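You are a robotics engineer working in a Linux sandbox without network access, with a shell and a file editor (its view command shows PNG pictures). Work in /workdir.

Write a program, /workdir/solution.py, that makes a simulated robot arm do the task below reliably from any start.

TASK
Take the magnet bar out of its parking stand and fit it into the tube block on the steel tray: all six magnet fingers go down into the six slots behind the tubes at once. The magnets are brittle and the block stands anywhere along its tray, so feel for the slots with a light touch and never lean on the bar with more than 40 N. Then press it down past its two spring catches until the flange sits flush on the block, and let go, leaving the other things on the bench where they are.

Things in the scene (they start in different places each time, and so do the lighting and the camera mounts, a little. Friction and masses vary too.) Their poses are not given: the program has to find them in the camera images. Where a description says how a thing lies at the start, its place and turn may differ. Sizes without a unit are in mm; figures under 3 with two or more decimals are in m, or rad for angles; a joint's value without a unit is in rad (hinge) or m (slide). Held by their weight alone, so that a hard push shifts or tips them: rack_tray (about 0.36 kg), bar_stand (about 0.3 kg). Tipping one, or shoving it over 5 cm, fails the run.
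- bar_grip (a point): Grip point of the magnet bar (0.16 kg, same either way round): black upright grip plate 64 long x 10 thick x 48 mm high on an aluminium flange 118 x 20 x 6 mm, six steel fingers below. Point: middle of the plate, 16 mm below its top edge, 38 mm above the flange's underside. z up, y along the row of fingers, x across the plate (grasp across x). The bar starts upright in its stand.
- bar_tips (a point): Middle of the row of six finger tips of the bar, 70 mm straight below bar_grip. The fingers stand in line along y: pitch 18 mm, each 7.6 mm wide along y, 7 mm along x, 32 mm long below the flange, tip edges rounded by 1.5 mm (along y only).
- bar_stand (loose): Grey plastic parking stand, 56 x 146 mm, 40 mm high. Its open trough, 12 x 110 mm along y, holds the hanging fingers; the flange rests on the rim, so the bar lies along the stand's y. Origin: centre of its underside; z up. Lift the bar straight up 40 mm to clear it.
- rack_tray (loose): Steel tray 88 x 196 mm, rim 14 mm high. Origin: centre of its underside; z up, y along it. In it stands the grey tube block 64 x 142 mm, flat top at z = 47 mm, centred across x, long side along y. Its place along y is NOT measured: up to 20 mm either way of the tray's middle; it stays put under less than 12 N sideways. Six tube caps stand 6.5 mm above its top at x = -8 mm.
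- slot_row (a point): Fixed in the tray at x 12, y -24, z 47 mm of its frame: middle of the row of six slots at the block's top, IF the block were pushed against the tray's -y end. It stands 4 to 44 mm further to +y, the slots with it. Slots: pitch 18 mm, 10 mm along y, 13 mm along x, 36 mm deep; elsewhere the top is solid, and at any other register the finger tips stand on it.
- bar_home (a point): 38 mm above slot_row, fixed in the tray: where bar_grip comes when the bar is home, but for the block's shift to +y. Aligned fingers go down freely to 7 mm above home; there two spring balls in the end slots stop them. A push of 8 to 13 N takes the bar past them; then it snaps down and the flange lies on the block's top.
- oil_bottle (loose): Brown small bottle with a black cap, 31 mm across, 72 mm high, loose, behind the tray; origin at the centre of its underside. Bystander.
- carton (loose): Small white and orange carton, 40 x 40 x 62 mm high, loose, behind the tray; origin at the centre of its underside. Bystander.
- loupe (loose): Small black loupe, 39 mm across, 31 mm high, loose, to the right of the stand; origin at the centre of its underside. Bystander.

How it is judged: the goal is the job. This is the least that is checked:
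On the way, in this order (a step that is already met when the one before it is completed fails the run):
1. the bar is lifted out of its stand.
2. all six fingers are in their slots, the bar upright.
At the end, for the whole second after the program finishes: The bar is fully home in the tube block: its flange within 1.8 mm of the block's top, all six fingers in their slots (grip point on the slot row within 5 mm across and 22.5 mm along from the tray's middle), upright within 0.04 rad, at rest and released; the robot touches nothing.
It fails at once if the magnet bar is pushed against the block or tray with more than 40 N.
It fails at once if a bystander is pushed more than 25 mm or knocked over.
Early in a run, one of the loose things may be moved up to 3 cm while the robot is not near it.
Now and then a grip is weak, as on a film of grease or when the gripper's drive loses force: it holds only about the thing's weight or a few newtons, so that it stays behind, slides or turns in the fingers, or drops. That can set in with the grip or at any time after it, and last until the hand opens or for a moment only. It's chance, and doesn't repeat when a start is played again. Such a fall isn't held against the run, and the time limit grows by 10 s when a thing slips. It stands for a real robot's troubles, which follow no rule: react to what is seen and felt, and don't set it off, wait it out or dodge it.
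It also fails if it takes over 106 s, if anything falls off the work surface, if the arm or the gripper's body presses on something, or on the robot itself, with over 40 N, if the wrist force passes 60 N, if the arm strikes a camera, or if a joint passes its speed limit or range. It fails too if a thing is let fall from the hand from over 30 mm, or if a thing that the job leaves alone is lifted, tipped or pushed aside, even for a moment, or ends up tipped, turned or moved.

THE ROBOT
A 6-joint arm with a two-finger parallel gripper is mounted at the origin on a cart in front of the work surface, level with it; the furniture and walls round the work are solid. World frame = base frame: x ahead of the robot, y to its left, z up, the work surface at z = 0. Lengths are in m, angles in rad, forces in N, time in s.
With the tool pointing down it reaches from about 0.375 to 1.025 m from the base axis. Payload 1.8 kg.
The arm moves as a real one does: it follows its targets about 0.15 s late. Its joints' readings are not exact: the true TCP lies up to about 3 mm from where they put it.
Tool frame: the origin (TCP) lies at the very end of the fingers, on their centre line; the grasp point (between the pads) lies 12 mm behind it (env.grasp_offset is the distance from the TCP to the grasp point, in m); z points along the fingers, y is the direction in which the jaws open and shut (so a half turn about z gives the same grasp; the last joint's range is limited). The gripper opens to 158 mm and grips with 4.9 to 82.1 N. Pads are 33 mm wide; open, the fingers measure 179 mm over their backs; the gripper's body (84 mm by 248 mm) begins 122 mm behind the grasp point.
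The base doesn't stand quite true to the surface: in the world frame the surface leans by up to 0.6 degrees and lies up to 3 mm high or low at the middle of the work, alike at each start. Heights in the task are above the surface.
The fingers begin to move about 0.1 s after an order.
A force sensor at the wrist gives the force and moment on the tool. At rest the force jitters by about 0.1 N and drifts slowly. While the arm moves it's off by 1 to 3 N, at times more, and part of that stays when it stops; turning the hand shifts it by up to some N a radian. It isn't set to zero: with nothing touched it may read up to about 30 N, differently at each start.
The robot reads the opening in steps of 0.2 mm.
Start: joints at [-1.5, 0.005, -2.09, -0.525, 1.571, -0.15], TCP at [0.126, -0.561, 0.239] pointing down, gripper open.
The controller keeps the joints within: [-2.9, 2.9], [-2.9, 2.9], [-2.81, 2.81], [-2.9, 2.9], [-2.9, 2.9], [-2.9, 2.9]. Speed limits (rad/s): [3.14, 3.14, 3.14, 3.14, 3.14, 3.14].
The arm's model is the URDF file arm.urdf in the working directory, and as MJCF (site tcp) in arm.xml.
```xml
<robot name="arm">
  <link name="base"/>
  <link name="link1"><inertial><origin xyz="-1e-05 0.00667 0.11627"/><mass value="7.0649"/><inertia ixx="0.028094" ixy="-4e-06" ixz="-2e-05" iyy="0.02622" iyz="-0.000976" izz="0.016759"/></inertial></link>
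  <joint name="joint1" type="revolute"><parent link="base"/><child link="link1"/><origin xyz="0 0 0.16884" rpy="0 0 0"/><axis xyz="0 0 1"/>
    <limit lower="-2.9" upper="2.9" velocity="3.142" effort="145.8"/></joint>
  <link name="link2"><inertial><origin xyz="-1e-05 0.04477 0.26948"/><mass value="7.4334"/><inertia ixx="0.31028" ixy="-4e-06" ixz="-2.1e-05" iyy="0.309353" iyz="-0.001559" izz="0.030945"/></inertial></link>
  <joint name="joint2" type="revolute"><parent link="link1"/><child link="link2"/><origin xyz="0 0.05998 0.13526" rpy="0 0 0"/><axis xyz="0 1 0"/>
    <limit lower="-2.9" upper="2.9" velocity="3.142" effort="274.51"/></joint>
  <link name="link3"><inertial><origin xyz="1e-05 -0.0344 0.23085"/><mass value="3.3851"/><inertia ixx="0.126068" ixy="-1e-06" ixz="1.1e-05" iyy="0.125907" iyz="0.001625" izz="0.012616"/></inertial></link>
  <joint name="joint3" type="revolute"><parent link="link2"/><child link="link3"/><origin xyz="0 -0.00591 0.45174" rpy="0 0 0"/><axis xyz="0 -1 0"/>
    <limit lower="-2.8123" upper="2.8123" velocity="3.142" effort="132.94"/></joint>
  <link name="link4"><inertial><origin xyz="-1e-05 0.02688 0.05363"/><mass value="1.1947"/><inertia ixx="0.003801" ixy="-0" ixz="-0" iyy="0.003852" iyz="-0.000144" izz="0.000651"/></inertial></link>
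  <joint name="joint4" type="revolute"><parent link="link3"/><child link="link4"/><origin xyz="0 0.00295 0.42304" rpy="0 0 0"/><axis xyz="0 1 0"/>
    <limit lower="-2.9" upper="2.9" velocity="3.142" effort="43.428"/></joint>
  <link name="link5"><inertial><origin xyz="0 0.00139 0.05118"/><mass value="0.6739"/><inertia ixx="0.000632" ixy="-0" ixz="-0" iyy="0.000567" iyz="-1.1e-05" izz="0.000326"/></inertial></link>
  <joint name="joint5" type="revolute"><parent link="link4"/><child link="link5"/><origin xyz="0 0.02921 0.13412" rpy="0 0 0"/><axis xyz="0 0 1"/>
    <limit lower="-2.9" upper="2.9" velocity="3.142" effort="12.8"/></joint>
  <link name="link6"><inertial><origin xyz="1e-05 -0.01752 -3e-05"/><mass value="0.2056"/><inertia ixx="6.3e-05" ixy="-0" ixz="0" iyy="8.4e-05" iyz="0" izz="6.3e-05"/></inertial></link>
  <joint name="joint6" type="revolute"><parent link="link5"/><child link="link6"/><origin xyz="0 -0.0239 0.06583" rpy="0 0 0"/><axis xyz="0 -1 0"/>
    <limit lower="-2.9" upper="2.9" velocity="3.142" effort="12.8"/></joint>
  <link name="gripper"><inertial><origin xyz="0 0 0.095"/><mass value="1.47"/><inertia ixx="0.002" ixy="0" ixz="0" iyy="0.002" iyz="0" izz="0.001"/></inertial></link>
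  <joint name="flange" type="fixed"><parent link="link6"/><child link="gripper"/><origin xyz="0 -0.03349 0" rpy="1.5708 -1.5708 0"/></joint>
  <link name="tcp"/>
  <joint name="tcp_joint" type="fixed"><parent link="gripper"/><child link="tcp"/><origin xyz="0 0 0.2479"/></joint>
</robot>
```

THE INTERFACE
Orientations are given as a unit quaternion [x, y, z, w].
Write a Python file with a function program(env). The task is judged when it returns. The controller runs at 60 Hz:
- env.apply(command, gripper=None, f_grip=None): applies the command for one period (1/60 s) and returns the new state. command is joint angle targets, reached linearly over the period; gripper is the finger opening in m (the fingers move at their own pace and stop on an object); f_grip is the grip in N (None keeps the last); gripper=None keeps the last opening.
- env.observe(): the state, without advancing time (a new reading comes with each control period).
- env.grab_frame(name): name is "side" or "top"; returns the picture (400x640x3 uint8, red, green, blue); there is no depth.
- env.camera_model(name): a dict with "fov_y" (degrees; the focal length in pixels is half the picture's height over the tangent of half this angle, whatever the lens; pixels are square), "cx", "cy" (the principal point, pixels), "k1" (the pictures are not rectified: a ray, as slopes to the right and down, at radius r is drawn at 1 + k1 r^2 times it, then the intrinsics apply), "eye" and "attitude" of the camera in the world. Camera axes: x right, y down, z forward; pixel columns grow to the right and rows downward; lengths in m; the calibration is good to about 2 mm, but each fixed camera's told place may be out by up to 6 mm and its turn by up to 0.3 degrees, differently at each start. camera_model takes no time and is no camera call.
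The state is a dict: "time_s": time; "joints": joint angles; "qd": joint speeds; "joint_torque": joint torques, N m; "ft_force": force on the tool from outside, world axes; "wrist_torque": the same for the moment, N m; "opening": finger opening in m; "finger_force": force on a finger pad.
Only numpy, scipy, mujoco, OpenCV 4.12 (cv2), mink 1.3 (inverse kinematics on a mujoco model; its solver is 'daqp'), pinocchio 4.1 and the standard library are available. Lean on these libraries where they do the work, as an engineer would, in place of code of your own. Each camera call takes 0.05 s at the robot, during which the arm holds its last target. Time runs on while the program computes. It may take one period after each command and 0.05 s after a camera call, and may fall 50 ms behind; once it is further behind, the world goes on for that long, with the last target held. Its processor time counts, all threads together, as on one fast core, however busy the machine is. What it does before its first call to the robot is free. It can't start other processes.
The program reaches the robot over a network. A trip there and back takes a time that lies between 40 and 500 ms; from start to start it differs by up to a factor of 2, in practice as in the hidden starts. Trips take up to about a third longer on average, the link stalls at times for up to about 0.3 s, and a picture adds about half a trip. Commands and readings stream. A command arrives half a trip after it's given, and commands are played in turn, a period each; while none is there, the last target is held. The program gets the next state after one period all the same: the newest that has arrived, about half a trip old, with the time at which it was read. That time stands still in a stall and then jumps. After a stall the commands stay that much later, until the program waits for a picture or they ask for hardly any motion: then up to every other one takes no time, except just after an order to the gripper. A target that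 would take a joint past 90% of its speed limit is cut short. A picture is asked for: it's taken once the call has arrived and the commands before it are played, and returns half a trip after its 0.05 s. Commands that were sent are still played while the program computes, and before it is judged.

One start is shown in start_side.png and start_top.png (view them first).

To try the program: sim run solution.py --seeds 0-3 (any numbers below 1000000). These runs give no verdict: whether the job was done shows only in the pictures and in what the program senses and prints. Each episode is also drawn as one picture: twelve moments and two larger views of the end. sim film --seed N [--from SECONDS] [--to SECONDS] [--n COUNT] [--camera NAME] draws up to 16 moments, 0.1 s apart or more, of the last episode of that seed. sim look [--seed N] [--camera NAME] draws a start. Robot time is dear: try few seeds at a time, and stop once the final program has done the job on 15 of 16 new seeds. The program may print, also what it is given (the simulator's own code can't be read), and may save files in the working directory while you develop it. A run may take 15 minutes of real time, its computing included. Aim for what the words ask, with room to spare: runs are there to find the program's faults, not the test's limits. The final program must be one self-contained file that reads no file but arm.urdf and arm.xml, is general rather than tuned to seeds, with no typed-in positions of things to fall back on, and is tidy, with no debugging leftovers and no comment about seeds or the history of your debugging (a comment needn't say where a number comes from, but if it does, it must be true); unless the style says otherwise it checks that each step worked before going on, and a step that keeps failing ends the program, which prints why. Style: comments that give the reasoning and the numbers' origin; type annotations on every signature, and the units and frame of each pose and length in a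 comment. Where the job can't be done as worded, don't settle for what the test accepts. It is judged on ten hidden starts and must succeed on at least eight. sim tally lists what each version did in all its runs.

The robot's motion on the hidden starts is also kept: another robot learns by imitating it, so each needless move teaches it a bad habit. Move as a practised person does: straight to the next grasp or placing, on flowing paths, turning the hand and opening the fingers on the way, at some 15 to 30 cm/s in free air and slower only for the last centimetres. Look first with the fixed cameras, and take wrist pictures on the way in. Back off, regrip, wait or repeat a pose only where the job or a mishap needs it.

View /workdir/start_side.png

View /workdir/start_top.png

```bash
cd /workdir; ls -la; cat arm.xml; sim --help; sim run --help; sim look --help; nproc; which python python3
```

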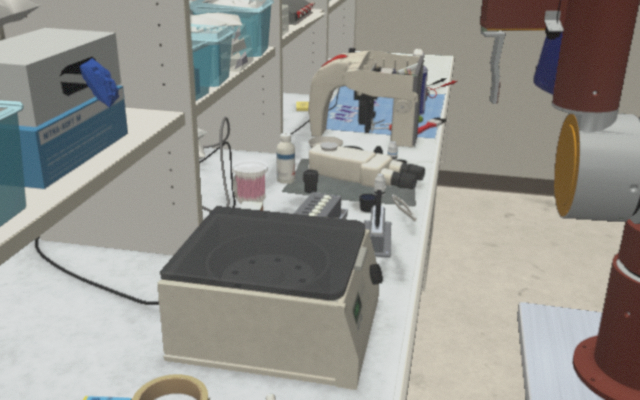

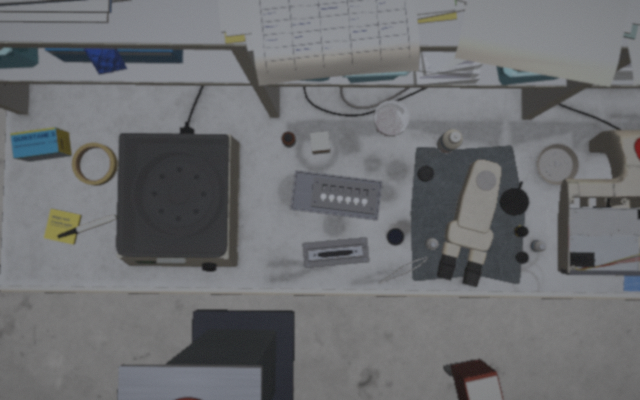

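```text
total 696
drwxr-xr-x  3 agent agent   4096 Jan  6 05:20 .
drwxr-xr-x 23 root  root    4096 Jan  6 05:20 ..
-rw-r--r--  1 agent agent   3046 Jan  1  1970 arm.urdf
-rw-r--r--  1 agent agent   2087 Jan  1  1970 arm.xml
drwxr-xr-x  2 agent agent   4096 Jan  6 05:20 pics
-rw-r--r--  1 agent agent 369791 Jan  1  1970 start_side.png
-rw-r--r--  1 agent agent 319164 Jan  1  1970 start_top.png
<mujoco model="arm">
  <compiler angle="radian" eulerseq="XYZ"/>
  <worldbody>
    <body name="link1" pos="0 0 0.16884" euler="0 0 0">
      <joint name="joint1" axis="0 0 1" range="-2.9 2.9" armature="2.21"/>
      <inertial pos="-1e-05 0.00667 0.11627" mass="7.0649" fullinertia="0.028094 0.02622 0.016759 -4e-06 -2e-05 -0.000976"/>
      <body name="link2" pos="0 0.05998 0.13526" euler="0 0 0">
        <joint name="joint2" axis="0 1 0" range="-2.9 2.9" armature="5.34"/>
        <inertial pos="-1e-05 0.04477 0.26948" mass="7.4334" fullinertia="0.31028 0.309353 0.030945 -4e-06 -2.1e-05 -0.001559"/>
        <body name="link3" pos="0 -0.00591 0.45174" euler="0 0 0">
          <joint name="joint3" axis="0 -1 0" range="-2.8123 2.8123" armature="1.81"/>
          <inertial pos="1e-05 -0.0344 0.23085" mass="3.3851" fullinertia="0.126068 0.125907 0.012616 -1e-06 1.1e-05 0.001625"/>
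          <body name="link4" pos="0 0.00295 0.42304" euler="0 0 0">
            <joint name="joint4" axis="0 1 0" range="-2.9 2.9" armature="0.324"/>
            <inertial pos="-1e-05 0.02688 0.05363" mass="1.1947" fullinertia="0.003801 0.003852 0.000651 -0 -0 -0.000144"/>
            <body name="link5" pos="0 0.02921 0.13412" euler="0 0 0">
              <joint name="joint5" axis="0 0 1" range="-2.9 2.9" armature="0.0776"/>
              <inertial pos="0 0.00139 0.05118" mass="0.6739" fullinertia="0.000632 0.000567 0.000326 -0 -0 -1.1e-05"/>
              <body name="link6" pos="0 -0.0239 0.06583" euler="0 0 0">
                <joint name="joint6" axis="0 -1 0" range="-2.9 2.9" armature="0.0645"/>
                <inertial pos="1e-05 -0.01752 -3e-05" mass="0.2056" fullinertia="6.3e-05 8.4e-05 6.3e-05 -0 0 0"/>
                <body name="gripper" pos="0 -0.03349 0" euler="1.5708 -1.5708 0">
                  <inertial pos="0 0 0.095" mass="1.47" diaginertia="0.002 0.002 0.001"/>
                  <site name="tcp" pos="0 0 0.2479"/>
                </body>
              </body>
            </body>
          </body>
        </body>
      </body>
    </body>
  </worldbody>
</mujoco>usage: sim [-h] {run,look,film,tally} ...

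positional arguments:
  {run,look,film,tally}

options:
  -h, --help            show this help message and exit
usage: sim run [-h] [--seeds SEEDS] [--film] program

positional arguments:
  program

options:
  -h, --help     show this help message and exit
  --seeds SEEDS
  --film
usage: sim look [-h] [--seed SEED] [--camera CAMERA]

options:
  -h, --help       show this help message and exit
  --seed SEED
  --camera CAMERA
4
/bin/python
/bin/python3
```

```bash
cd /workdir; for s in 0 1 2 3; do sim look --seed $s; done; ls pics; sim tally; python -c "
import cv2
for n,b in (('top',(270,110,430,290)),('side',(260,140,420,280))):
    im=cv2.imread(f'start_{n}.png');c=im[b[1]:b[3],b[0]:b[2]]
    cv2.imwrite(f'/tmp/z_{n}.png',cv2.resize(c,None,fx=6,fy=6,interpolation=cv2.INTER_CUBIC))
"; pip list 2>/dev/null
```

View /tmp/z_top.png

View /tmp/z_side.png

```text
picture: /workdir/pics/look_1.png
picture: /workdir/pics/look_2.png
picture: /workdir/pics/look_3.png
picture: /workdir/pics/look_4.png
look_1.png
look_2.png
look_3.png
look_4.png
no runs yet
```

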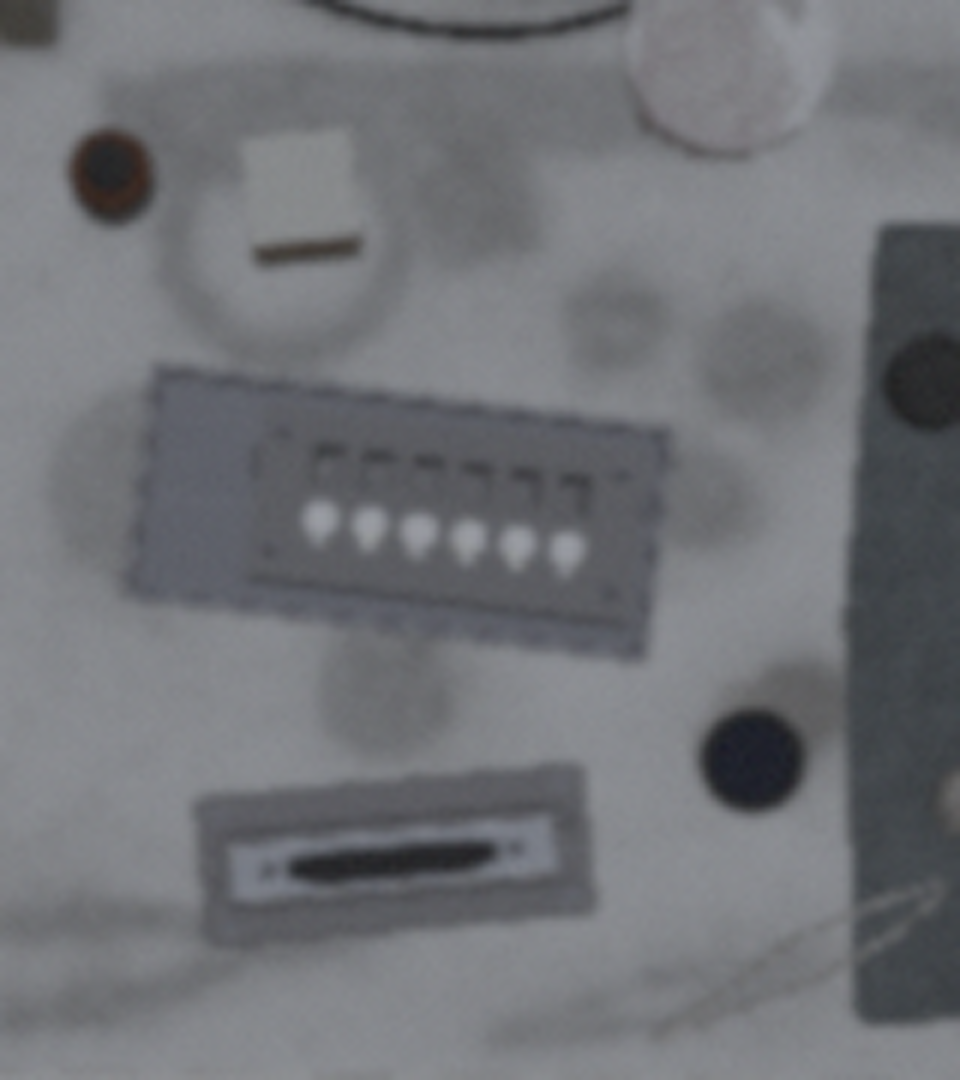

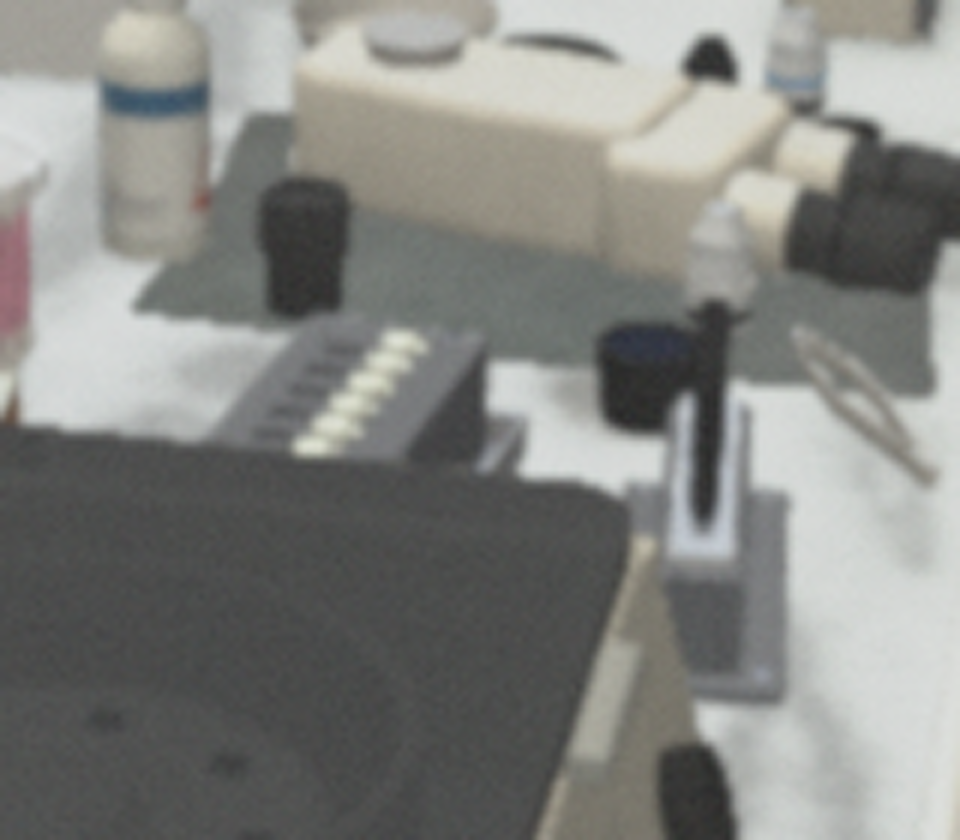

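View /workdir/pics/look_1.png

View /workdir/pics/look_2.png

View /workdir/pics/look_3.png

View /workdir/pics/look_4.png

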